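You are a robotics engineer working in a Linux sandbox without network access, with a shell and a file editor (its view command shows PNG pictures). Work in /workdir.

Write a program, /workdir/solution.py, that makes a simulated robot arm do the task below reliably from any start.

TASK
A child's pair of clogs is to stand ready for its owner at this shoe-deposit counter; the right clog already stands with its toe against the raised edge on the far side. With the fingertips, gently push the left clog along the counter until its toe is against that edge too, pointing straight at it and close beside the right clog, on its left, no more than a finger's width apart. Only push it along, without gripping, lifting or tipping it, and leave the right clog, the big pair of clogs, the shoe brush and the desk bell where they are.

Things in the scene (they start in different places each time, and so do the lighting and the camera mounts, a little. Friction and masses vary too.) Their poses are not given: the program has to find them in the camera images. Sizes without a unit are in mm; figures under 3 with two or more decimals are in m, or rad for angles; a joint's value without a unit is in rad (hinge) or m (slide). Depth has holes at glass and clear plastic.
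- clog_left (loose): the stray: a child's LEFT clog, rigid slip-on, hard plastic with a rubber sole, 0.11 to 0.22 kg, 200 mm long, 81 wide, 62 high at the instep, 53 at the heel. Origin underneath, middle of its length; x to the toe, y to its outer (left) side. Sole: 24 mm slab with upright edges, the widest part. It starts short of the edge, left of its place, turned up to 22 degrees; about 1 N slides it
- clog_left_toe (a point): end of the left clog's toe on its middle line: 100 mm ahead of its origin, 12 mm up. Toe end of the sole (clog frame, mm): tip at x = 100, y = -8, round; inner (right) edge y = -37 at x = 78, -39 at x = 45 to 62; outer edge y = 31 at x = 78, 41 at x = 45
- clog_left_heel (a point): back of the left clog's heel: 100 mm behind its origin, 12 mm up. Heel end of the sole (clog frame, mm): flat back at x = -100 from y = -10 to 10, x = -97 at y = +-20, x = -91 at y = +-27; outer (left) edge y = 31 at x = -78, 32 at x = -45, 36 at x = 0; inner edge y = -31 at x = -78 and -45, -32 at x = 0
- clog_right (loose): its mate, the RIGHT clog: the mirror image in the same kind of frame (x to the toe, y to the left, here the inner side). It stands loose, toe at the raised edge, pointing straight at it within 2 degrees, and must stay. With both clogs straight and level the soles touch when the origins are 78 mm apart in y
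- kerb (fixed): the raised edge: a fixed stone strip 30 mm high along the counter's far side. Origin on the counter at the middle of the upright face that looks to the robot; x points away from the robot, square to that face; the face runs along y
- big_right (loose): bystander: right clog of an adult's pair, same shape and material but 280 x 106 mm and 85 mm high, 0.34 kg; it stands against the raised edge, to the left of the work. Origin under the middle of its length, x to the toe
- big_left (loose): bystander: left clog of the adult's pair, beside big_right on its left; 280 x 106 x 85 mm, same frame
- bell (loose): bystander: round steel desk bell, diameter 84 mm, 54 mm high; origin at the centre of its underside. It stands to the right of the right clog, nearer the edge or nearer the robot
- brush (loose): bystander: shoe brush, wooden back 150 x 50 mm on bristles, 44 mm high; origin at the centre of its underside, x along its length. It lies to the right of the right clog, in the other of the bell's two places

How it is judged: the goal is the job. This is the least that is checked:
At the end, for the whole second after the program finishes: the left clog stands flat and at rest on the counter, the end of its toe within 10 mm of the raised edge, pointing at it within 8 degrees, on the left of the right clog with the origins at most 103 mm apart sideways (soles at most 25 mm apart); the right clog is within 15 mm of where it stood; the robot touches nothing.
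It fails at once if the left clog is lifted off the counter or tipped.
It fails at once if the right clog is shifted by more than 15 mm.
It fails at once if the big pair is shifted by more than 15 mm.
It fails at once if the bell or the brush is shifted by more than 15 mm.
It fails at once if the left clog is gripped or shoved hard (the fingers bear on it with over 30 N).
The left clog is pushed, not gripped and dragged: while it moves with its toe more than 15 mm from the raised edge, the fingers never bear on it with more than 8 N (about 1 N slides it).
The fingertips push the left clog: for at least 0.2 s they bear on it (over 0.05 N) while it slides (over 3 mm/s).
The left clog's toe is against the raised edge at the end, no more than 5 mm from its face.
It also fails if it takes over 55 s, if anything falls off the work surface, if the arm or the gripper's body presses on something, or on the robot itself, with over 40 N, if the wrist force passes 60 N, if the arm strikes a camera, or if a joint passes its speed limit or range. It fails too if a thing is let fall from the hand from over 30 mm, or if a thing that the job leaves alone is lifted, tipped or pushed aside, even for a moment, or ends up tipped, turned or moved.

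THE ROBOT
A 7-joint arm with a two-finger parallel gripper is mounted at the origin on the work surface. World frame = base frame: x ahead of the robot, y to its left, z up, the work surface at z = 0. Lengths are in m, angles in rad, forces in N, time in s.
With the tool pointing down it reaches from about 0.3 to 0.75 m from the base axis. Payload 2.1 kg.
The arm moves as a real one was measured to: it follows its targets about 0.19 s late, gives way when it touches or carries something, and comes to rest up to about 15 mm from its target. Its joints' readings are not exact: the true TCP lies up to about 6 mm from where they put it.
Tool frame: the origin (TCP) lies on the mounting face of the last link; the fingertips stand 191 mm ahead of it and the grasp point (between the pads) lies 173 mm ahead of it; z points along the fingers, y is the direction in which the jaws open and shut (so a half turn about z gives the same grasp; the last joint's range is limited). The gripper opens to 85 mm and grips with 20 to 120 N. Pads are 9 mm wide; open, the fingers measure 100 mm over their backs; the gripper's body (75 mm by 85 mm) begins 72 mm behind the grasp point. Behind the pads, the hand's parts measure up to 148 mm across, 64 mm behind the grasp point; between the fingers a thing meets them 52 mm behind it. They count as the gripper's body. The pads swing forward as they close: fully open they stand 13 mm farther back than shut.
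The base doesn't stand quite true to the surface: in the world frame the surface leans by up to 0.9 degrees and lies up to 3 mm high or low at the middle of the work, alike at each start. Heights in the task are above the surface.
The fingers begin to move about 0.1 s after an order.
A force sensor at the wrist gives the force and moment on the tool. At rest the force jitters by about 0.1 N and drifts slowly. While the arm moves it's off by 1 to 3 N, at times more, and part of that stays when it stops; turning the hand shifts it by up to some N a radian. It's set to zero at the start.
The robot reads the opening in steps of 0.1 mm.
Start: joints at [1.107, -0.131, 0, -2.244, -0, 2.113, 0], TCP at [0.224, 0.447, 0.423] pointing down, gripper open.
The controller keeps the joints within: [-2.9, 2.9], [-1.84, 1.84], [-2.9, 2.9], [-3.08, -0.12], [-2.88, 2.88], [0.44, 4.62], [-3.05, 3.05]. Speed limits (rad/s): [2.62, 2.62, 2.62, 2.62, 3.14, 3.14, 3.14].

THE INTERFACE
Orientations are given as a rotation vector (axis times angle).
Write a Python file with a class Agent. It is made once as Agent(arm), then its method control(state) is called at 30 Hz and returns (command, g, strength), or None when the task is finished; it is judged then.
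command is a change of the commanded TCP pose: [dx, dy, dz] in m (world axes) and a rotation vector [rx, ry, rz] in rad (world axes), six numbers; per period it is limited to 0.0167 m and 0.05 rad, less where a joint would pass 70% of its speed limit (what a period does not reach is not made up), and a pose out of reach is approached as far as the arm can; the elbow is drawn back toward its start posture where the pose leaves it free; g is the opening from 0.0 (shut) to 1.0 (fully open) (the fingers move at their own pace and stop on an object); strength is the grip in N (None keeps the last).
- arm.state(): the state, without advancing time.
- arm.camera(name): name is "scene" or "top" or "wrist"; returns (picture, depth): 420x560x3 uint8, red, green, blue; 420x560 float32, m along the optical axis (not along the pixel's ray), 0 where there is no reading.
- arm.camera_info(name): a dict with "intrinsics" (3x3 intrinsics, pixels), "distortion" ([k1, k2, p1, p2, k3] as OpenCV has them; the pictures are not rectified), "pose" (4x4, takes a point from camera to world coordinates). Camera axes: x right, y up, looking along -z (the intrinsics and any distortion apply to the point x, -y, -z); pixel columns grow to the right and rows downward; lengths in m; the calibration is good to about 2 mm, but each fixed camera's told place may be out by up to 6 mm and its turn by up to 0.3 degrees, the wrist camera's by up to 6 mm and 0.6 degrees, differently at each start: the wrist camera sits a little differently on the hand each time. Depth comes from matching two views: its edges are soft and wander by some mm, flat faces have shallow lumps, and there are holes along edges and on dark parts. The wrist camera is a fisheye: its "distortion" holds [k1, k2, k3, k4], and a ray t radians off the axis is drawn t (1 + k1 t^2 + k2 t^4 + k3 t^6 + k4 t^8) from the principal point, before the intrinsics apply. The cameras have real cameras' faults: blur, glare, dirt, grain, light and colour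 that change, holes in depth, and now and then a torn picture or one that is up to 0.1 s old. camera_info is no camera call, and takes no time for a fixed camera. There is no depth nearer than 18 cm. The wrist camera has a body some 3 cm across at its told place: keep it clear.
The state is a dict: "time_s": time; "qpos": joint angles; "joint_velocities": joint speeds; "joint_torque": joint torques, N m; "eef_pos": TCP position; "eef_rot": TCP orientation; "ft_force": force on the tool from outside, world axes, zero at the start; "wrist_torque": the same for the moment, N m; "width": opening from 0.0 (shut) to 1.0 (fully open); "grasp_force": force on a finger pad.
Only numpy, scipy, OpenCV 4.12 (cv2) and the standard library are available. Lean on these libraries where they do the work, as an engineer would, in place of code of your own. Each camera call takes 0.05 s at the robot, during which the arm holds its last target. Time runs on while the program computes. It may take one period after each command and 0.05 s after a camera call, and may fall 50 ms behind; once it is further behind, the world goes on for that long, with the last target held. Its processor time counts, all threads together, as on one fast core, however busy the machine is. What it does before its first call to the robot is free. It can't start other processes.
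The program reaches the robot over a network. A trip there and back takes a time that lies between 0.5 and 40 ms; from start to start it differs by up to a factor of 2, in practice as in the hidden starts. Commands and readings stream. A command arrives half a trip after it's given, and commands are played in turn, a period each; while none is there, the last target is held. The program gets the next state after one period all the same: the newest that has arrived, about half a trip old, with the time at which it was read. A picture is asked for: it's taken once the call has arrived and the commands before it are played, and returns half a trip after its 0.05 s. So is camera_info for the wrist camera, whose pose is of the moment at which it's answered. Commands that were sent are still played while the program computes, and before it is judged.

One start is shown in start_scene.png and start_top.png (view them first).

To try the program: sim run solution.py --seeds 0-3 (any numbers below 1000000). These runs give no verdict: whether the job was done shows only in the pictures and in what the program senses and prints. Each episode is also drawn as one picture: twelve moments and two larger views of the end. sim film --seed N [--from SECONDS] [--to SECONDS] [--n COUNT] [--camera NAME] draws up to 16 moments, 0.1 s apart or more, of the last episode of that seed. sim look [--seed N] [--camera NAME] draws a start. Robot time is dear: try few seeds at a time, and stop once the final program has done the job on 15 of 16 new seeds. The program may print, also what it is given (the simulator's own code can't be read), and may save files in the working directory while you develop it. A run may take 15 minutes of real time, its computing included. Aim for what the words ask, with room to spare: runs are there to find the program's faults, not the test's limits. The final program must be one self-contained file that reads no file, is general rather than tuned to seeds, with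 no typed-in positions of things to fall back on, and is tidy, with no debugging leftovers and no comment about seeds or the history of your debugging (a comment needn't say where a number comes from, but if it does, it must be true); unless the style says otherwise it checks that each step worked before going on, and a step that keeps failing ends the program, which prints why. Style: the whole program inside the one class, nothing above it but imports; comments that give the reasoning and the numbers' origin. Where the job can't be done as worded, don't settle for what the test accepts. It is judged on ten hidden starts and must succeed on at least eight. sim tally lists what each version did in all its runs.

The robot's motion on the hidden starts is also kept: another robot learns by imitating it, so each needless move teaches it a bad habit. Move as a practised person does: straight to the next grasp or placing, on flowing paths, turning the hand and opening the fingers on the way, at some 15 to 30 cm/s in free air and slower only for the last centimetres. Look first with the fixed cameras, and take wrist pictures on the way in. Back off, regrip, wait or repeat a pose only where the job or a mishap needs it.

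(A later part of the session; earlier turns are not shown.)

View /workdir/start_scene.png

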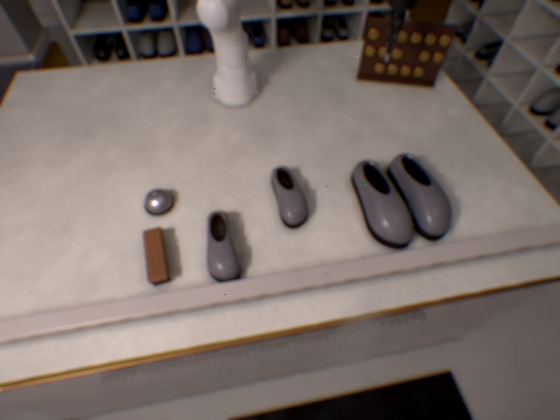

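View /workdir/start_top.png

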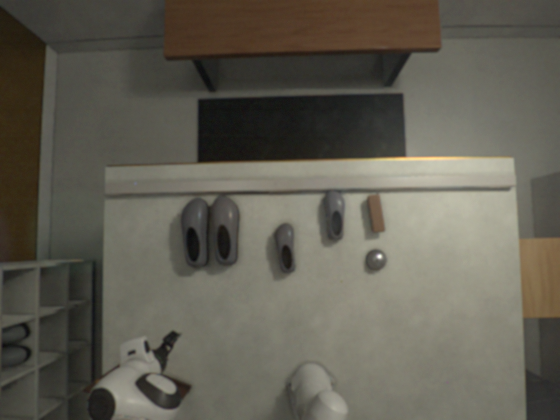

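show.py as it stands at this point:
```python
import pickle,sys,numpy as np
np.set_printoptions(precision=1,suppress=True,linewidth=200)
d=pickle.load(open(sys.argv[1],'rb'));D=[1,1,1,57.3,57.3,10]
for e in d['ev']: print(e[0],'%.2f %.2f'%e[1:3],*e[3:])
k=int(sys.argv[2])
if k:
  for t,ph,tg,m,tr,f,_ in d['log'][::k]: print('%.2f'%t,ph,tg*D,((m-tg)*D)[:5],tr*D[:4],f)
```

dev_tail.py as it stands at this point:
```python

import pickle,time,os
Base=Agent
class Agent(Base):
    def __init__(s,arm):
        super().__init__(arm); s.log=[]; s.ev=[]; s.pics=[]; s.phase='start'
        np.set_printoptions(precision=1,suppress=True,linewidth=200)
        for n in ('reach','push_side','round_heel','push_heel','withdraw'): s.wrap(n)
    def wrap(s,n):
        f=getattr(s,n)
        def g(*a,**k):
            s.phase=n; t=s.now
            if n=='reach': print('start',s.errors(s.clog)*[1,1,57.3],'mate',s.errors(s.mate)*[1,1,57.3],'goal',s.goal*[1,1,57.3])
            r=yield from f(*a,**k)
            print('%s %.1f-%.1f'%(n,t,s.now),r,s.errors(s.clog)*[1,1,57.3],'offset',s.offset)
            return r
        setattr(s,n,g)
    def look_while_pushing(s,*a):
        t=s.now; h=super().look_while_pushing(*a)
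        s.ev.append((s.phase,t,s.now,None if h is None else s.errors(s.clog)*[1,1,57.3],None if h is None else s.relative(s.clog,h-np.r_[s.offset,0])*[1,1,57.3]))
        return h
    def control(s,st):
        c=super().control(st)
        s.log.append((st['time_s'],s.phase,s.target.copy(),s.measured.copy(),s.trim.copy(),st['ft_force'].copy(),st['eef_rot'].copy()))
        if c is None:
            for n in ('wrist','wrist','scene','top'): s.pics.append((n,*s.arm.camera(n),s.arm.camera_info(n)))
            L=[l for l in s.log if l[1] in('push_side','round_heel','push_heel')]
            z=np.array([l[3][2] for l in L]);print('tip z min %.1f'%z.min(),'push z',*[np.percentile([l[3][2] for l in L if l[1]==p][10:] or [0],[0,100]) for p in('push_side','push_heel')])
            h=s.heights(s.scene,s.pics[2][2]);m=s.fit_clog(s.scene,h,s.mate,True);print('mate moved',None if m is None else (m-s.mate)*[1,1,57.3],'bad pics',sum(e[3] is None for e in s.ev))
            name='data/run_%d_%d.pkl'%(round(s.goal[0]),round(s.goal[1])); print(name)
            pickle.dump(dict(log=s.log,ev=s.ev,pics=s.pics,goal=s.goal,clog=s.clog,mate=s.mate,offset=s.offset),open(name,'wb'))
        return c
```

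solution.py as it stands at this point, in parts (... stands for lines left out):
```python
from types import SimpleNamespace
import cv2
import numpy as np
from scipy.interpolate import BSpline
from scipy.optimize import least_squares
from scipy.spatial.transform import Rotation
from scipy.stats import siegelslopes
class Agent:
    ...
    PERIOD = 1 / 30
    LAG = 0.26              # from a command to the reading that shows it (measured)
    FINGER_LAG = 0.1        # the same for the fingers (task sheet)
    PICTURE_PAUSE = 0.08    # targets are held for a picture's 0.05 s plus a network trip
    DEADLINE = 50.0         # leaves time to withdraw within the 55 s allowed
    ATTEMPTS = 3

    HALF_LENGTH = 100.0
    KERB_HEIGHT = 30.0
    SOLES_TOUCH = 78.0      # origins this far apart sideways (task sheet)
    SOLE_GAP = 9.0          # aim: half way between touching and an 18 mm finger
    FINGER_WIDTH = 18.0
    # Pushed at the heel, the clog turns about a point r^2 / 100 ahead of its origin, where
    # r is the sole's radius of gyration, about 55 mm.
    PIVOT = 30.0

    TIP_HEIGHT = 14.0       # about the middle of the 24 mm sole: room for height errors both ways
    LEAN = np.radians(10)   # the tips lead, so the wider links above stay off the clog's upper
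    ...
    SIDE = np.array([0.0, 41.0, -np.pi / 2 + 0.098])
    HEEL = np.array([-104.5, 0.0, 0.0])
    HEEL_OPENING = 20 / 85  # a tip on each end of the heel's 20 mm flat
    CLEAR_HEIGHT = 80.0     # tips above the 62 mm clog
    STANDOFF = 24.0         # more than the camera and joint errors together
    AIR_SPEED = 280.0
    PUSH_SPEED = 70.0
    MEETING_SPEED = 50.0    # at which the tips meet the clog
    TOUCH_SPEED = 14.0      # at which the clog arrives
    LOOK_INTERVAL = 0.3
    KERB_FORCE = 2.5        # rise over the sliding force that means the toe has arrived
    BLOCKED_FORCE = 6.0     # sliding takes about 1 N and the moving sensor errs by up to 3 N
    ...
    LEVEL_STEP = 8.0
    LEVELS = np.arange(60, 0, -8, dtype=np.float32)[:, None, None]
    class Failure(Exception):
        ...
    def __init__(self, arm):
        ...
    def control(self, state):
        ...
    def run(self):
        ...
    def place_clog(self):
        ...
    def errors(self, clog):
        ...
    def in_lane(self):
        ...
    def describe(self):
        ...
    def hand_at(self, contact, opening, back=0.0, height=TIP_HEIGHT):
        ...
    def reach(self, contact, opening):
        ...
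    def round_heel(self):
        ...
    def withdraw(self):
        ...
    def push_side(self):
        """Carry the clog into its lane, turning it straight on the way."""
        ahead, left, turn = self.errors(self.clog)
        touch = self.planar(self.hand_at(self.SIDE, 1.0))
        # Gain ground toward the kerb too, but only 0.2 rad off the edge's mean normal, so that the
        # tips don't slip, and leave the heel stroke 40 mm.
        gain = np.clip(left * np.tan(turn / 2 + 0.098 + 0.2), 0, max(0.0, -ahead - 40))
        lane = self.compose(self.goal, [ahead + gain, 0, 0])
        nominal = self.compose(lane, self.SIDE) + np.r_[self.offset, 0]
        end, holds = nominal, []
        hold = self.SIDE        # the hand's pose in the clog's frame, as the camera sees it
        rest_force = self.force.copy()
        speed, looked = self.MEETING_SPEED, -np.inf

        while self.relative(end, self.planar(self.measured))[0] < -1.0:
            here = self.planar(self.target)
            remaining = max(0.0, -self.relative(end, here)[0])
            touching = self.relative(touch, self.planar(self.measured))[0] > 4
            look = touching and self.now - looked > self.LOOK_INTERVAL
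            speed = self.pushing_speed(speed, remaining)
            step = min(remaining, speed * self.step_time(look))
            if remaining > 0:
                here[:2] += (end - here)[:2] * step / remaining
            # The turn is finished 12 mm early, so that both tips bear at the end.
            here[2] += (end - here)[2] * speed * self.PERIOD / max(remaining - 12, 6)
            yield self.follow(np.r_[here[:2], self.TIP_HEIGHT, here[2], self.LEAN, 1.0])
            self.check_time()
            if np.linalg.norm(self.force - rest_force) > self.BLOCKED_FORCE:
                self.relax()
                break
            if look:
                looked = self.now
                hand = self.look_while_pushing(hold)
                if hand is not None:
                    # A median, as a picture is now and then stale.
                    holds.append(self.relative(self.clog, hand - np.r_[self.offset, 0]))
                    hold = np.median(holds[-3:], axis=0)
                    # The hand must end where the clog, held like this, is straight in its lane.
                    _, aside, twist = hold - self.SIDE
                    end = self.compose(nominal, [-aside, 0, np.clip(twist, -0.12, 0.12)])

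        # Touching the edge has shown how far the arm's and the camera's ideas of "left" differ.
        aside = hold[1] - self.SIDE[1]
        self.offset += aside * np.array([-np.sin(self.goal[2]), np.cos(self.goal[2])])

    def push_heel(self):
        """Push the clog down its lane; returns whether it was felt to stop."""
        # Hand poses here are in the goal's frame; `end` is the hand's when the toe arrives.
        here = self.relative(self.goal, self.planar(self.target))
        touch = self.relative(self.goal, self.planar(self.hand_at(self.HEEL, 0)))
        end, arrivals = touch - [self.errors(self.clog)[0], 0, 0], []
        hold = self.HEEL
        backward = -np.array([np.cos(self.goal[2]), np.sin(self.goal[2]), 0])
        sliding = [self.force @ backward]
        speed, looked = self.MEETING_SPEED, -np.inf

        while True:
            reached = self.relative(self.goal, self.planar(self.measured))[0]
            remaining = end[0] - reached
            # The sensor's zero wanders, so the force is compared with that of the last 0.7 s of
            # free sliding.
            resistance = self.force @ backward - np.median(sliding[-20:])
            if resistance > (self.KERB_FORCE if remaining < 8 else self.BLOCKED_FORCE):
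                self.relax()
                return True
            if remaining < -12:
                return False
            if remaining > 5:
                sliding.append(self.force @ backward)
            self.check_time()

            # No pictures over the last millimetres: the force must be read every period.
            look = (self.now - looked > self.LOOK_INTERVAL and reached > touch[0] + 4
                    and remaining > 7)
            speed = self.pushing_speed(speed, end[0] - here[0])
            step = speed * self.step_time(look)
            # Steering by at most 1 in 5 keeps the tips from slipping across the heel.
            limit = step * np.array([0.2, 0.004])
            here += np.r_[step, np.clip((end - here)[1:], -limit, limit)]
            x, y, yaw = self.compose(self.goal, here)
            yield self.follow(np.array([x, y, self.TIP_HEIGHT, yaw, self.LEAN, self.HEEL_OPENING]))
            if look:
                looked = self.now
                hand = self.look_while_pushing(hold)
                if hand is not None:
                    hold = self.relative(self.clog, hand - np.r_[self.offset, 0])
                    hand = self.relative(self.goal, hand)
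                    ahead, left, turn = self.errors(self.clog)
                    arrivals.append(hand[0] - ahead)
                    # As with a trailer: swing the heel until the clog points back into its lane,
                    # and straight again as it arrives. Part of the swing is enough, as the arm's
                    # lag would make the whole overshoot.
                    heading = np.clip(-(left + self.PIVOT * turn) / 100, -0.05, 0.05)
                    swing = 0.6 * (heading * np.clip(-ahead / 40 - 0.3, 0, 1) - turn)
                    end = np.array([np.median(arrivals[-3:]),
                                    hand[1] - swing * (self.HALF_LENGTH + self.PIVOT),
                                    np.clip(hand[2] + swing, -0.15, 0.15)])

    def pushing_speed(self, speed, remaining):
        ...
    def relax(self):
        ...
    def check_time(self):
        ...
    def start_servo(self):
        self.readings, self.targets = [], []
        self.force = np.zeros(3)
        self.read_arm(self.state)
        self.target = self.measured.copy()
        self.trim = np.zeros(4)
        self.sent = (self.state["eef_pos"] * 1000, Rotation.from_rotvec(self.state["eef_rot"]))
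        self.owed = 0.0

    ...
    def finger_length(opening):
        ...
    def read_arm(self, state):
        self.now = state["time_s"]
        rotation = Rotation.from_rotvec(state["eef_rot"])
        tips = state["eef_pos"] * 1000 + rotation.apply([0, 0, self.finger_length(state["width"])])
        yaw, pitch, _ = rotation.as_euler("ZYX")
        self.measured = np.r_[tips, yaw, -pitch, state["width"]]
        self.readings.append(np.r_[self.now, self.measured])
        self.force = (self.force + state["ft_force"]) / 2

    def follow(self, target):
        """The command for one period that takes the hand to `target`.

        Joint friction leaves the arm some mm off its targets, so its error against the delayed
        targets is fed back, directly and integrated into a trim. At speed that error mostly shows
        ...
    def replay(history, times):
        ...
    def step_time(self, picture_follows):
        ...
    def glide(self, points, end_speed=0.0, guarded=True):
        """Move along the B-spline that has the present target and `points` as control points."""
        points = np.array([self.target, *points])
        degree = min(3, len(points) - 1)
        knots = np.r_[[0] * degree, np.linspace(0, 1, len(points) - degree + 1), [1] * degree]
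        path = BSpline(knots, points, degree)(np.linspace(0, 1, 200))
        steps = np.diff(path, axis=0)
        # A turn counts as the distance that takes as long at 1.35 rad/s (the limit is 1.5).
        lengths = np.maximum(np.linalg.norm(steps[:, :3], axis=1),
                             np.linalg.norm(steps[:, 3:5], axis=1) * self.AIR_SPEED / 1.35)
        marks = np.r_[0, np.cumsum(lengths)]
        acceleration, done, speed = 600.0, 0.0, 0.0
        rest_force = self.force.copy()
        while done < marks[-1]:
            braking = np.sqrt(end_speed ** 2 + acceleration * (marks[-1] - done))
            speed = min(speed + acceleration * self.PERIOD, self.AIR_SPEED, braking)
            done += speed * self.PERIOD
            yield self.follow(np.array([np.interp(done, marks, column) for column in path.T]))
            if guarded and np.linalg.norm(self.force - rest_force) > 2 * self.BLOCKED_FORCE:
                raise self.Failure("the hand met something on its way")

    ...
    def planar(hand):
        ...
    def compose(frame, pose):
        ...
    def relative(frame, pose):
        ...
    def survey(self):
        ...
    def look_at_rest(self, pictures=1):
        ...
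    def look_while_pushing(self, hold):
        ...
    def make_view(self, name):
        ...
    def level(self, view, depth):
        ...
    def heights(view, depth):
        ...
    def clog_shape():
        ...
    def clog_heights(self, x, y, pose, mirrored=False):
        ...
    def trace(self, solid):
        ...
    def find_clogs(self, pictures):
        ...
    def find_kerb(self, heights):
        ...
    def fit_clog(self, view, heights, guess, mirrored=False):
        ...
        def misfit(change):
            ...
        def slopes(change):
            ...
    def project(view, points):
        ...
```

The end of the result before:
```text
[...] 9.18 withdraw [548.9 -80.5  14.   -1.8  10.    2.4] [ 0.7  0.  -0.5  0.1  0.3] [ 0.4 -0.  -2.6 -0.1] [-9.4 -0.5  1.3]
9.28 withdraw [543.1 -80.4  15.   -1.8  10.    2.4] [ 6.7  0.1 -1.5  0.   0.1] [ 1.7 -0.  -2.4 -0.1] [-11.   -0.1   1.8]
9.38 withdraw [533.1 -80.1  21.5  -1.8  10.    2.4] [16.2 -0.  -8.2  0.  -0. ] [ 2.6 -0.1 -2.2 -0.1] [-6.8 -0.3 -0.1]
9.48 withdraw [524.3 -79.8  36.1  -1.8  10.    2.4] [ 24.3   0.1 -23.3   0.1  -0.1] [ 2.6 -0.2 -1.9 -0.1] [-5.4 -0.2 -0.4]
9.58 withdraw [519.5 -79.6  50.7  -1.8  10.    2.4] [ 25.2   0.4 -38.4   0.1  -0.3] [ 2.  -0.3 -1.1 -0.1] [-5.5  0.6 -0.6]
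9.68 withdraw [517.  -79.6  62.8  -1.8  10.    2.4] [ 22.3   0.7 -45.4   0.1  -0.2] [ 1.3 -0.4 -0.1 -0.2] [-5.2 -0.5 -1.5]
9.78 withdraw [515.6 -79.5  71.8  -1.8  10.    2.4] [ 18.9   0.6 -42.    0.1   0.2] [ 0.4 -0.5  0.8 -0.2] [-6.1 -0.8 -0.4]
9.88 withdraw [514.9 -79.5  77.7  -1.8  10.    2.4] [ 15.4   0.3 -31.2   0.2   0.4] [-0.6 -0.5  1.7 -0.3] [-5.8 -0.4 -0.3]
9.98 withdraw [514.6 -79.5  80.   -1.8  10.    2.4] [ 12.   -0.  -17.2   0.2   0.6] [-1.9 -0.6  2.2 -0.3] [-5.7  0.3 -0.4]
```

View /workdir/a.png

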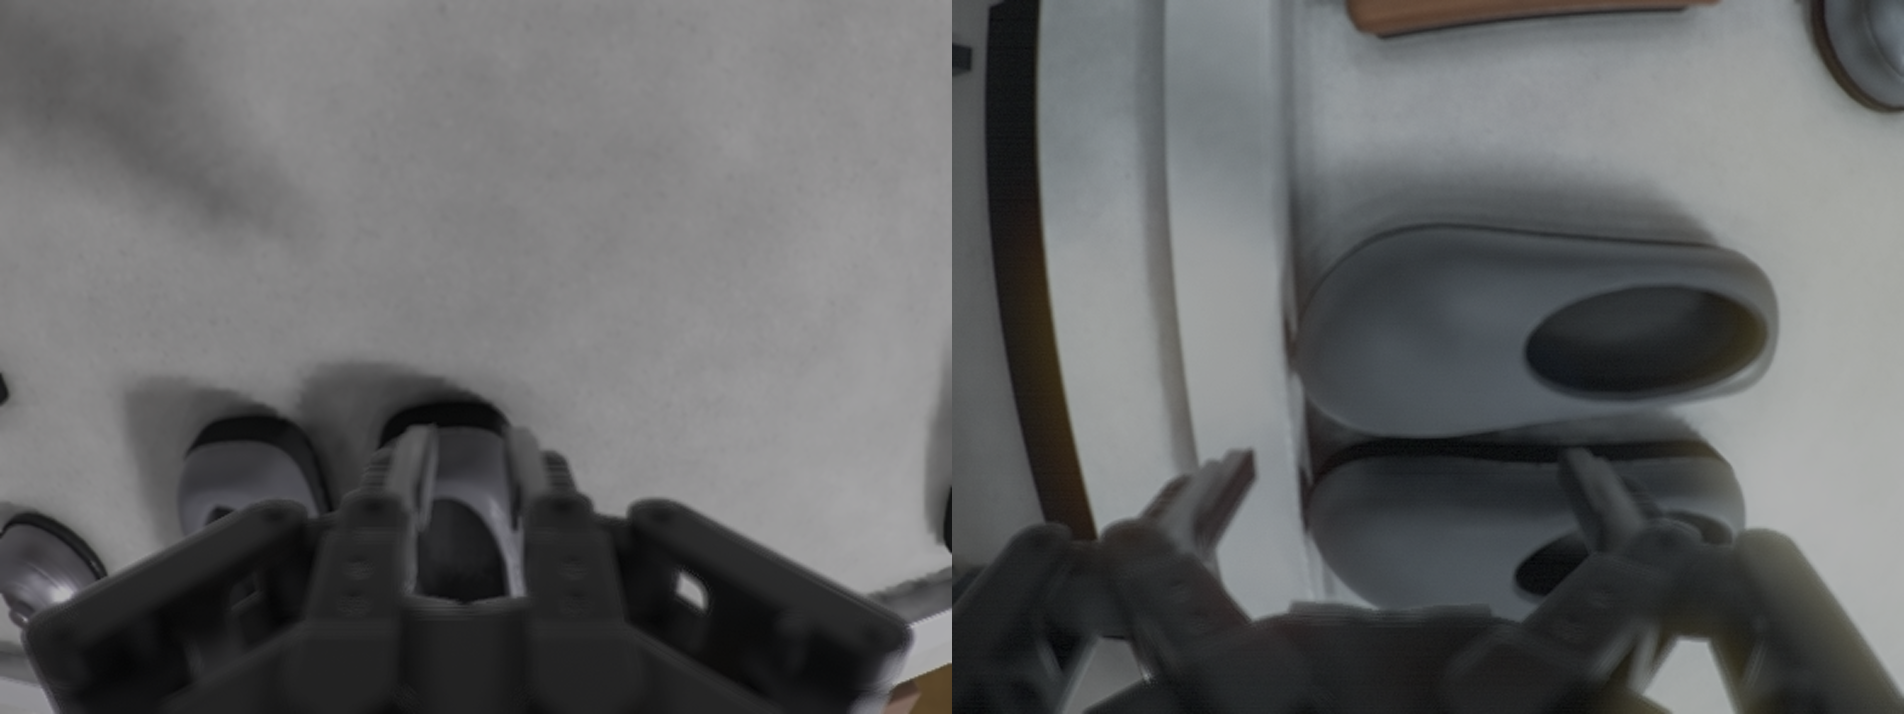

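```bash
cd /workdir; cat > ed3.py <<'E'
exec(open('ed.py').read().split('rep("    LAG')[0])
rep('''        rest_force = self.force.copy()
        speed, looked''','''        speed, looked''')
rep("        rest_force = self.force.copy()\n        while done","        while done")
rep("if np.linalg.norm(self.force - rest_force) > self.BLOCKED_FORCE:","if self.force_rise(30) > self.BLOCKED_FORCE:")
rep("np.linalg.norm(self.force - rest_force) > 2 * self.BLOCKED_FORCE","self.force_rise(12) > 2 * self.BLOCKED_FORCE")
rep("self.readings, self.targets = [], []","self.readings, self.targets, self.forces = [], [], []")
rep('''state["ft_force"]) / 2
''','''state["ft_force"]) / 2
        self.forces.append(self.force)

    def force_rise(self, periods):
        """Force over its recent level: turning the hand shifts the sensor's zero by some N a radian."""
        return np.linalg.norm(self.force - np.median(self.forces[-periods:], axis=0))
''')
rep("SOLE_GAP = 9.0          # aim: half way between touching and an 18 mm finger","SOLE_GAP = 8.0          # aim: about half way between touching and a finger's width")
open('solution.py','w').write(s)
E
python3 ed3.py; sed -i 's/y-43-28,105/y-43+67,105/' insp_tail.py
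python3 - <<'E'
s=open('/workdir/dev_tail.py').read()
s=s.replace("            name='data","""            print('max rise',{k:round(v,1) for k,v in s.rise.items()})
            name='data""").replace("    def control(s,st):","""    rise={}
    def force_rise(s,n):
        r=super().force_rise(n); s.rise[s.phase]=max(float(r),s.rise.get(s.phase,0)); return r
    def control(s,st):""").replace("s.log=[];","s.log=[]; s.rise={};")
open('/workdir/dev_tail.py','w').write(s)
E
cat solution.py dev_tail.py insp_tail.py > dev.py; sim run dev.py --seeds 0,6,7,8
cat > insp.py <<'E'
import pickle,glob,os,cv2,numpy as np
fs=sorted(glob.glob('data/run*'),key=os.path.getmtime)[-4:];print(fs)
im=[cv2.resize(pickle.load(open(f,'rb'))['pics'][0][1][30:330,120:520,::-1],None,fx=2.2,fy=2.2,interpolation=cv2.INTER_CUBIC) for f in fs]
im=[cv2.normalize(i,None,0,255,cv2.NORM_MINMAX) for i in im]
cv2.imwrite('a.png',np.vstack([np.hstack(im[:2]),np.hstack(im[2:])]))
E
python3 insp.py
```

View /workdir/a.png

```text
seed 0: ran (14.02 s, 0.09 s of it while the program computed)
  peaks (forces smoothed over 0.04 s; joint_speed as a share of its limit): {'wrist_N': 5.64, 'joint_speed': 0.54}
  printed:
    start [-86.3  89.   25. ] mate [ -5.3 -86.    1. ] goal [654.4  15.1  -0. ]
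    reach 0.1-2.7 None [-86.3  89.   25. ] offset [1.9 0.7]
    push_side 2.7-5.2 None [-45.7   1.5   0.4] offset [1.9 0.6]
    round_heel 5.2-6.9 None [-43.6   0.4   0.7] offset [1.9 0.6]
    push_heel 6.9-8.9 True [-5.4 -1.2 -0.3] offset [1.9 0.6]
    withdraw 8.9-9.7 None [-5.4 -1.2 -0.3] offset [1.9 0.6]
    Done: toe 0.9 mm from the kerb, soles 6.3 mm apart, turned -0.1 degrees
    tip z min 11.2 push z [13.7 18. ] [14.2 22.1]
    mate moved [-0.9  0.6 -0.9] bad pics 0
    max rise {'reach': 3.0, 'push_side': 1.8, 'round_heel': 2.8}
    data/run_654_15.pkl
seed 6: ran (15.17 s, 0.07 s of it while the program computed)
  peaks (forces smoothed over 0.04 s; joint_speed as a share of its limit): {'wrist_N': 4.84, 'joint_speed': 0.58}
  printed:
    start [-114.3   95.3   -4.8] mate [ -4.2 -86.    1. ] goal [652.8  51.4   0. ]
    reach 0.1-3.0 None [-114.3   95.3   -4.8] offset [0.  0.5]
    push_side 3.0-5.6 None [-100.1    0.2   -0.3] offset [0.  1.4]
    round_heel 5.6-7.3 None [-99.9   0.5  -0. ] offset [0.  1.4]
    push_heel 7.3-10.0 True [-6.  -4.5  3.9] offset [0.  1.4]
    withdraw 10.0-10.8 None [-6.  -4.5  3.9] offset [0.  1.4]
    Done: toe 2.1 mm from the kerb, soles 4.9 mm apart, turned 1.7 degrees
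    tip z min 9.8 push z [ 9.8 15.1] [13.3 23.2]
    mate moved [-0.2 -0.8  0.4] bad pics 0
    max rise {'reach': 2.7, 'push_side': 2.2, 'round_heel': 2.3}
    data/run_653_51.pkl
seed 7: ran (14.6 s, 0.05 s of it while the program computed)
  peaks (forces smoothed over 0.04 s; joint_speed as a share of its limit): {'wrist_N': 4.82, 'joint_speed': 0.62}
  printed:
    start [-72. 105.   2.] mate [ -5.6 -86.   -0.9] goal [651.1 -89.2  -0.2]
    reach 0.0-3.0 None [-72. 105.   2.] offset [ 1.5 -2.1]
    push_side 3.0-5.7 None [-44.6   5.3   0.2] offset [ 1.5 -3.3]
    round_heel 5.7-7.5 None [-44.1   1.1  -0.6] offset [ 1.5 -3.3]
    push_heel 7.5-9.4 True [-7.9  2.3  0. ] offset [ 1.5 -3.3]
    withdraw 9.4-10.2 None [-7.9  2.3  0. ] offset [ 1.5 -3.3]
    Done: toe 3.2 mm from the kerb, soles 9.6 mm apart, turned 0.7 degrees
    tip z min 10.8 push z [13.7 18.3] [14.  20.6]
    mate moved [ 0.8 -0.   0.1] bad pics 0
    max rise {'reach': 2.3, 'push_side': 1.8, 'round_heel': 1.8}
    data/run_651_-89.pkl
seed 8: ran (14.76 s, 0.07 s of it while the program computed)
  peaks (forces smoothed over 0.04 s; joint_speed as a share of its limit): {'wrist_N': 4.56, 'joint_speed': 0.6}
  printed:
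    start [-106.3   63.1    3. ] mate [ -3.2 -86.    0.2] goal [651.9  26.1  -0.3]
    reach 0.1-2.9 None [-106.3   63.1    3. ] offset [-3.7  0.3]
    push_side 2.9-5.0 None [-90.2   5.9   0.6] offset [-3.7  2.4]
    round_heel 5.0-6.8 None [-87.6  -0.4   0. ] offset [-3.7  2.4]
    push_heel 6.8-9.5 True [-10.9  -4.    1.9] offset [-3.7  2.4]
    withdraw 9.5-10.3 None [-10.9  -4.    1.9] offset [-3.7  2.4]
    Done: toe 1.0 mm from the kerb, soles 4.3 mm apart, turned 0.3 degrees
    tip z min 10.6 push z [14.2 16.6] [13.3 21.5]
    mate moved [ 0.6 -0.1  0.2] bad pics 0
    max rise {'reach': 2.4, 'push_side': 1.5, 'round_heel': 3.0}
    data/run_652_26.pkl
seed 0 drawn, picture: /workdir/pics/film_17_0.png
seed 6 drawn, picture: /workdir/pics/film_17_6.png
seed 7 drawn, picture: /workdir/pics/film_17_7.png
seed 8 drawn, picture: /workdir/pics/film_17_8.png
4 run
['data/run_654_15.pkl', 'data/run_652_26.pkl', 'data/run_651_-89.pkl', 'data/run_653_51.pkl']
```

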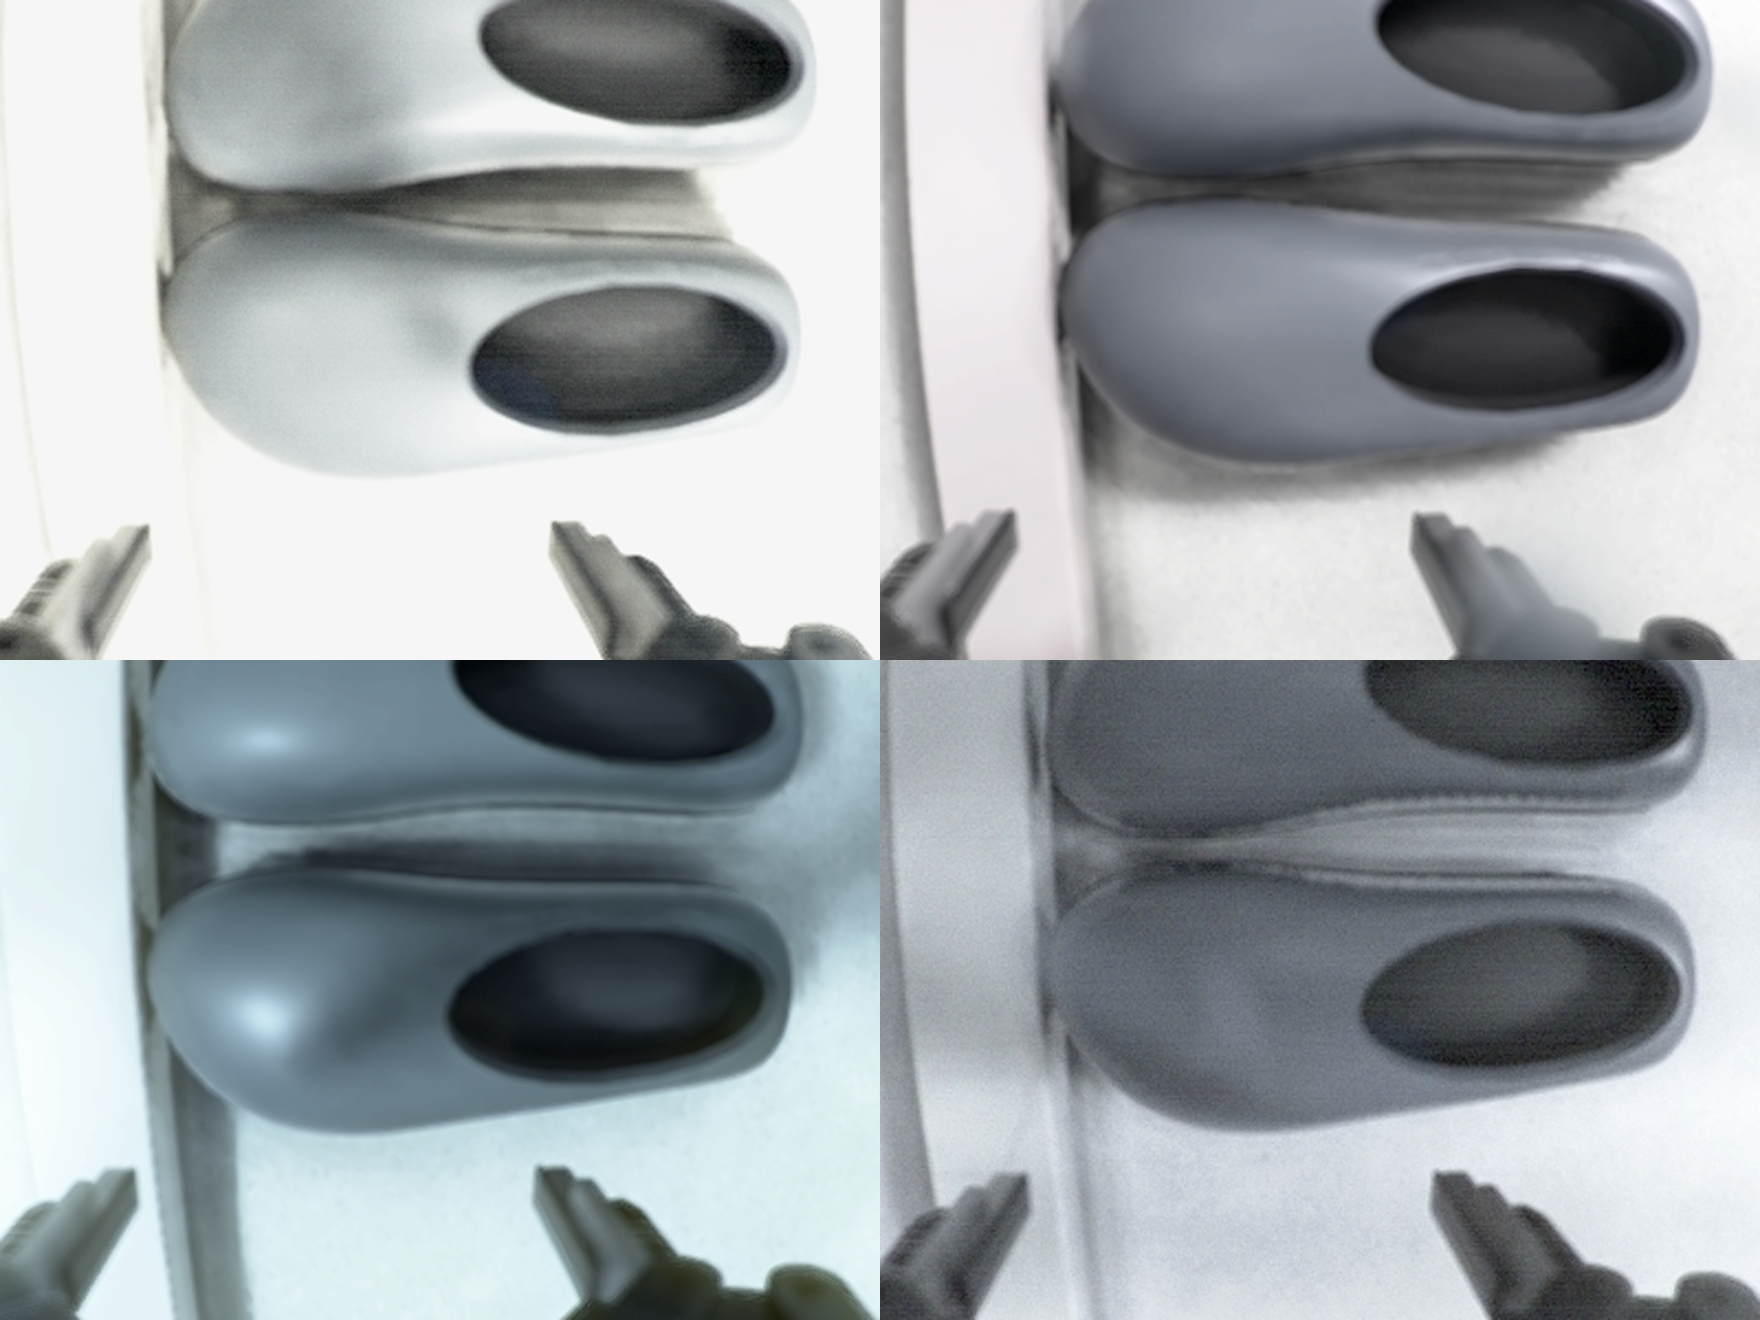

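```bash
cd /workdir; for f in data/run_653_51.pkl data/run_652_26.pkl; do python3 show.py $f 3 | grep -e push_heel -e '^[67].*round'; done; python3 show.py data/run_653_51.pkl 0
```

```text
push_heel 8.03 8.14 [-90.9  -1.5  -1.3] [-99.1   0.    1.4]
push_heel 8.38 8.49 [-66.1  -3.7  -2. ] [-99.    0.1   3.5]
push_heel 8.72 8.84 [-40.4  -5.2  -0.1] [-99.6  -0.    3.8]
push_heel 9.07 9.19 [-16.   -5.    2.2] [-101.4    0.8    2.8]
push_heel 9.43 9.54 [-6.  -4.5  3.9] [-100.5    3.2    1.2]
6.09 round_heel [508.8 125.6  22.3 -69.5  10.    7.8] [ 47.1 -20.4  -5.9 -12.1   0.6] [0.1 1.6 5.3 0.9] [-1.  -9.6  1.9]
6.19 round_heel [488.4 126.4  21.9 -61.8  10.    6.6] [ 57.  -11.2  -3.4 -16.6   0.6] [-0.3  1.6  5.4  0.9] [-0.7 -7.9  1.1]
6.29 round_heel [470.1 124.4  20.9 -54.   10.    5.6] [ 58.9   0.7  -1.2 -18.7   0.6] [-0.7  1.5  5.4  0.9] [ 0.7 -7.7  1.6]
6.39 round_heel [453.7 120.2  19.6 -46.3  10.    4.7] [ 55.2  10.1   0.1 -19.6   0.6] [-1.1  1.2  5.5  0.9] [-0.  -6.1  1. ]
6.49 round_heel [439.3 114.   18.2 -38.6  10.    3.9] [ 49.   15.8   1.1 -19.9   0.5] [-1.5  0.9  5.7  0.9] [ 0.1 -6.2  0.5]
6.59 round_heel [427.  105.8  16.8 -30.8  10.    3.3] [ 41.8  20.1   1.8 -20.    0.3] [-1.8  0.6  5.8  0.9] [-0.  -8.2 -0.1]
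6.69 round_heel [417.3  96.1  15.5 -23.4  10.    2.8] [ 34.   23.7   2.1 -19.8  -0. ] [-2.   0.4  5.9  0.9] [ 1.7 -6.2  1. ]
6.79 round_heel [410.8  86.   14.6 -16.9  10.    2.6] [ 25.4  25.5   1.9 -18.7  -0.3] [-2.1  0.2  6.   0.9] [ 2.1 -6.5  2.2]
6.89 round_heel [407.   75.9  14.2 -11.2  10.    2.4] [ 16.7  25.9   1.2 -17.   -0.7] [-2.1  0.2  6.1  0.9] [ 1.6 -6.7  0.9]
6.99 round_heel [406.1  66.5  14.   -6.3  10.    2.4] [  8.4  24.7   0.8 -14.8  -0.8] [-2.   0.2  6.1  0.9] [ 1.5 -5.5  1.4]
7.09 round_heel [408.7  58.1  14.   -2.3  10.    2.4] [ -0.3  22.1   0.8 -12.5  -0.9] [-1.8  0.4  6.1  0.9] [ 1.5 -4.7  1. ]
7.19 round_heel [418.3  53.7  14.   -0.2  10.    2.4] [-12.7  16.1   1.2  -9.3  -1. ] [-1.5  0.7  6.   0.9] [ 2.5 -4.8  0.2]
7.29 round_heel [426.5  53.4  14.   -0.   10.    2.4] [-20.3   7.3   2.1  -5.1  -1. ] [-1.1  1.2  5.8  0.9] [ 1.9 -4.4  1.5]
7.39 push_heel [434.2  53.4  14.   -0.   10.    2.4] [-24.    0.8   3.6  -2.1  -0.9] [-0.5  1.8  5.3  0.9] [ 2.4 -4.2  1.1]
7.49 push_heel [440.4  53.4  14.   -0.   10.    2.4] [-24.3  -1.3   6.1  -0.7  -0.6] [0.2 2.3 4.5 0.9] [ 2.7 -5.   0.5]
7.59 push_heel [447.3  53.4  14.   -0.   10.    2.4] [-23.5  -0.    8.6  -0.   -0.1] [1.1 2.4 3.1 0.9] [ 1.7 -4.4  1.4]
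7.69 push_heel [454.3  53.4  14.   -0.   10.    2.4] [-22.8   2.    9.2   0.4   0.3] [2.1 2.2 1.4 0.9] [ 2.8 -3.1  1.1]
7.79 push_heel [461.3  53.4  14.   -0.   10.    2.4] [-22.1   2.8   7.9   0.5   0.4] [ 2.9  1.7 -0.2  0.7] [ 2.4 -3.6  1.5]
7.89 push_heel [468.3  53.4  14.   -0.   10.    2.4] [-21.3   2.1   5.4   0.4   0.4] [ 3.6  1.2 -1.4  0.6] [ 2.1 -3.5  1.5]
7.99 push_heel [475.3  53.4  14.   -0.   10.    2.4] [-20.4   0.8   2.9   0.2   0.5] [ 4.   1.  -2.1  0.5] [ 1.6 -4.   0.1]
8.18 push_heel [487.9  51.9  14.    1.7  10.    2.4] [-18.4   1.6   0.7  -1.6   0.8] [ 4.3  0.9 -2.4  0.5] [ 2.5 -4.   1.5]
8.28 push_heel [494.9  50.5  14.    1.7  10.    2.4] [-18.    3.2   0.6  -1.5   0.9] [ 4.6  0.8 -2.5  0.6] [ 2.2 -3.4  1.2]
8.38 push_heel [504.7  50.1  14.    1.7  10.    2.4] [-21.5   3.8   0.7  -0.5   0.9] [ 4.9  0.5 -2.6  0.6] [ 1.5 -3.6  0.7]
8.56 push_heel [514.5  48.1  14.    3.9  10.    2.4] [-18.1   1.9   1.   -2.1   0.8] [ 5.3  0.4 -2.7  0.6] [ 2.6 -3.1  1.3]
8.66 push_heel [521.5  46.7  14.    4.3  10.    2.4] [-18.    1.9   0.9  -2.1   0.8] [ 5.5  0.6 -2.9  0.7] [ 1.8 -3.7  1.6]
8.76 push_heel [533.1  45.4  14.    5.   10.    2.4] [-22.7   2.9   0.9  -1.5   0.8] [ 5.8  0.7 -3.1  0.6] [ 1.9 -3.6  1.5]
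8.94 push_heel [537.5  44.9  14.    5.   10.    2.4] [-13.6   1.    0.9  -0.5   0.8] [ 5.9  0.8 -3.3  0.6] [ 2.4 -3.4  0.6]
9.04 push_heel [541.   44.9  14.    5.   10.    2.4] [-10.7   0.2   0.7  -0.2   0.8] [ 5.9  0.9 -3.4  0.6] [ 2.4 -3.4  1.5]
9.22 push_heel [545.5  45.4  14.    4.4  10.    2.4] [-6.1 -0.9  0.2  0.7  0.8] [ 5.9  1.  -3.5  0.5] [ 2.3 -4.4  1.6]
9.32 push_heel [547.2  45.7  14.    4.1  10.    2.4] [-4.3 -1.1 -0.2  1.1  0.8] [ 5.6  1.2 -3.5  0.4] [ 2.5 -3.5  1.1]
9.43 push_heel [549.1  46.1  14.    3.9  10.    2.4] [-3.9 -1.3 -0.5  1.3  0.8] [ 5.4  1.3 -3.4  0.3] [ 2.6 -3.8  1.2]
9.61 push_heel [551.1  46.5  14.    3.4  10.    2.4] [-3.  -1.6 -0.5  1.5  0.8] [ 5.2  1.5 -3.2  0.1] [ 2.4 -3.4  1.3]
9.71 push_heel [552.5  46.8  14.    3.1  10.    2.4] [-3.3 -1.8 -0.5  1.6  0.8] [ 5.2  1.8 -3.1 -0.2] [ 1.8 -3.1  0.9]
9.81 push_heel [553.9  47.1  14.    2.8  10.    2.4] [-4.  -1.8 -0.7  1.3  0.7] [ 5.3  2.2 -2.9 -0.4] [ 0.7 -4.   2.4]
9.91 push_heel [555.3  47.4  14.    2.7  10.    2.4] [-5.4 -1.2 -0.6  0.8  0.5] [ 5.7  2.4 -2.7 -0.5] [ 0.2 -3.4  1.4]
10.01 push_heel [556.7  47.7  14.    2.7  10.    2.4] [-6.7  0.  -0.6  0.4  0.3] [ 6.5  2.3 -2.6 -0.6] [-0.7 -3.4  2.4]
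push_heel 7.54 7.67 [-76.2  -3.4  -1.6] [-102.8    2.6    1.7]
push_heel 7.90 8.03 [-50.7  -4.5   0.7] [-103.2    3.6    1.3]
push_heel 8.26 8.38 [-27.   -5.5   1.5] [-102.1    2.6    1.6]
push_heel 8.62 8.75 [-10.9  -4.    1.9] [-102.     2.8    1. ]
6.01 round_heel [445.1  88.5  18.  -37.5  10.    3.8] [ 57.5  16.5  -6.6 -20.6   0.4] [ 5.3  1.5 -0.5  0.9] [ 1.7 11.5 -1. ]
6.11 round_heel [433.1  80.   16.5 -29.8  10.    3.2] [ 49.7  21.1  -4.9 -20.7   0.3] [4.4 1.2 0.1 0.9] [-0.4  9.9 -0.5]
6.21 round_heel [423.9  70.2  15.3 -22.5  10.    2.8] [ 41.   24.2  -3.7 -20.3  -0. ] [3.6 0.9 0.6 0.9] [-1.8 10.6 -0.2]
6.31 round_heel [417.8  60.   14.5 -16.1  10.    2.5] [ 31.4  25.5  -3.3 -19.1  -0.3] [2.9 0.8 1.1 0.9] [-1.1 10.4 -1.2]
6.41 round_heel [414.5  50.1  14.1 -10.5  10.    2.4] [ 21.6  25.2  -3.4 -17.3  -0.7] [2.3 0.8 1.6 0.9] [-1.3  8.  -1. ]
6.51 round_heel [413.9  40.8  14.   -5.8  10.    2.4] [ 12.4  23.4  -3.4 -15.   -0.8] [1.9 0.9 2.2 0.9] [-2.   7.  -0.9]
6.61 round_heel [417.5  32.7  14.   -1.9  10.    2.4] [  2.   21.   -3.1 -12.7  -0.9] [1.6 1.2 2.6 0.9] [-1.9  7.6 -0.6]
6.71 round_heel [427.6  29.3  14.   -0.3  10.    2.4] [-11.4  15.3  -2.2  -9.   -1. ] [1.4 1.5 3.  0.9] [-1.7  6.2 -1.2]
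6.81 round_heel [435.2  29.1  14.   -0.2  10.    2.4] [-18.9   7.9  -0.8  -4.7  -1.1] [1.5 1.8 3.2 1. ] [-3.9  5.7 -1.2]
6.91 push_heel [439.8  29.   14.   -0.2  10.    2.4] [-19.6   2.1   0.9  -1.9  -0.9] [1.8 2.1 3.2 1. ] [-3.   5.3 -0.9]
7.01 push_heel [446.   29.   14.   -0.2  10.    2.4] [-19.7  -0.4   3.9  -0.5  -0.5] [2.3 2.3 2.7 1. ] [-2.4  6.  -0.9]
7.11 push_heel [452.9  29.   14.   -0.2  10.    2.4] [-20.    0.1   6.5   0.1   0. ] [3.  2.4 1.6 1. ] [-2.5  5.8 -0.7]
7.21 push_heel [459.9  28.9  14.   -0.2  10.    2.4] [-20.5   1.7   7.5   0.5   0.4] [3.8 2.2 0.  0.9] [-3.3  6.  -1. ]
7.31 push_heel [466.9  28.9  14.   -0.2  10.    2.4] [-20.6   2.4   6.6   0.5   0.5] [ 4.3  1.8 -1.4  0.7] [-2.3  5.9 -1.4]
7.41 push_heel [473.9  28.9  14.   -0.2  10.    2.4] [-20.2   2.7   4.5   0.4   0.6] [ 4.7  1.3 -2.4  0.6] [-3.7  5.3 -1.3]
7.51 push_heel [480.9  28.8  14.   -0.2  10.    2.4] [-19.7   2.9   2.2   0.2   0.7] [ 5.   0.8 -2.9  0.5] [-2.5  6.1 -0. ]
7.70 push_heel [493.5  27.3  14.    1.5  10.    2.4] [-17.8   3.6   0.1  -1.6   0.9] [ 5.3  0.3 -3.1  0.5] [-3.6  6.2 -1. ]
7.80 push_heel [500.5  25.9  14.    2.3  10.    2.4] [-17.5   4.    0.1  -2.4   0.9] [ 5.5  0.  -3.1  0.6] [-2.8  6.2 -0.4]
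7.90 push_heel [510.3  25.8  14.    2.3  10.    2.4] [-21.1   3.    0.2  -1.3   0.8] [ 5.9 -0.2 -3.1  0.6] [-3.   5.8 -1.8]
8.09 push_heel [519.8  24.8  14.    2.7  10.    2.4] [-16.8  -0.3   0.7  -0.2   0.8] [ 6.2 -0.2 -3.2  0.6] [-3.1  6.1 -1.3]
8.19 push_heel [525.2  24.8  14.    2.7  10.    2.4] [-15.3  -1.5   0.6  -0.    0.8] [ 6.4  0.2 -3.3  0.5] [-3.9  4.7 -0.7]
8.29 push_heel [532.5  24.2  14.    2.5  10.    2.4] [-16.   -0.9   0.7   0.3   0.8] [ 6.6  0.5 -3.5  0.5] [-3.   5.1 -0.9]
8.48 push_heel [535.3  24.2  14.    2.5  10.    2.4] [-7.3  0.1  0.5  0.3  0.9] [ 6.4  0.6 -3.6  0.4] [-3.1  5.9 -1.1]
8.58 push_heel [537.5  24.2  14.    2.5  10.    2.4] [-5.4  0.2  0.2  0.3  0.9] [ 6.1  0.7 -3.7  0.4] [-3.2  5.3 -0.6]
8.78 push_heel [540.5  24.5  14.    2.1  10.    2.4] [-3.3 -0.1 -0.5  0.5  0.8] [ 5.9  0.6 -3.6  0.3] [-3.4  6.1 -0.6]
8.88 push_heel [541.9  24.8  14.    1.8  10.    2.4] [-3.  -0.3 -0.6  0.8  0.8] [ 5.7  0.6 -3.5  0.3] [-2.8  6.  -0.7]
8.98 push_heel [543.3  25.1  14.    1.5  10.    2.4] [-3.1 -0.6 -0.6  1.   0.8] [ 5.6  0.6 -3.3  0.2] [-2.4  5.8 -1. ]
9.08 push_heel [544.7  25.3  14.    1.5  10.    2.4] [-3.3 -0.9 -0.6  0.9  0.8] [ 5.6  0.7 -3.1  0.1] [-2.9  5.4 -1. ]
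9.18 push_heel [546.1  25.6  14.    1.5  10.    2.4] [-3.3 -1.2 -0.5  0.8  0.8] [ 5.5  0.8 -2.9 -0.1] [-3.   5.4 -1.4]
9.28 push_heel [547.5  25.9  14.    1.5  10.    2.4] [-3.8 -1.5 -0.7  0.7  0.7] [ 5.4  1.  -2.8 -0.3] [-5.   6.2  0.8]
9.38 push_heel [548.9  26.2  14.    1.5  10.    2.4] [-5.2 -1.7 -0.6  0.6  0.5] [ 5.7  1.3 -2.6 -0.4] [-4.7  5.5 -0.2]
9.48 push_heel [550.3  26.4  14.    1.5  10.    2.4] [-6.5 -1.5 -0.6  0.4  0.4] [ 6.5  1.5 -2.4 -0.6] [-6.1  5.8 -0.1]
push_side 3.73 3.83 [-110.5   82.4   -4.1] [  7.5  42.3 -84. ]
push_side 4.07 4.18 [-106.3   56.5   -3.4] [  7.1  42.3 -83.4]
push_side 4.42 4.53 [-103.3   30.7   -1.9] [  8.6  43.  -83.5]
push_side 4.77 4.88 [-101.4   13.3   -0.1] [ 10.4  42.  -84. ]
push_side 5.12 5.23 [-100.9    7.3   -0.6] [ 10.1  41.7 -83.1]
push_side 5.47 5.58 [-100.1    0.2   -0.3] [ 10.5  43.  -83.3]
push_heel 8.03 8.14 [-90.9  -1.5  -1.3] [-99.1   0.    1.4]
push_heel 8.38 8.49 [-66.1  -3.7  -2. ] [-99.    0.1   3.5]
push_heel 8.72 8.84 [-40.4  -5.2  -0.1] [-99.6  -0.    3.8]
push_heel 9.07 9.19 [-16.   -5.    2.2] [-101.4    0.8    2.8]
push_heel 9.43 9.54 [-6.  -4.5  3.9] [-100.5    3.2    1.2]
```

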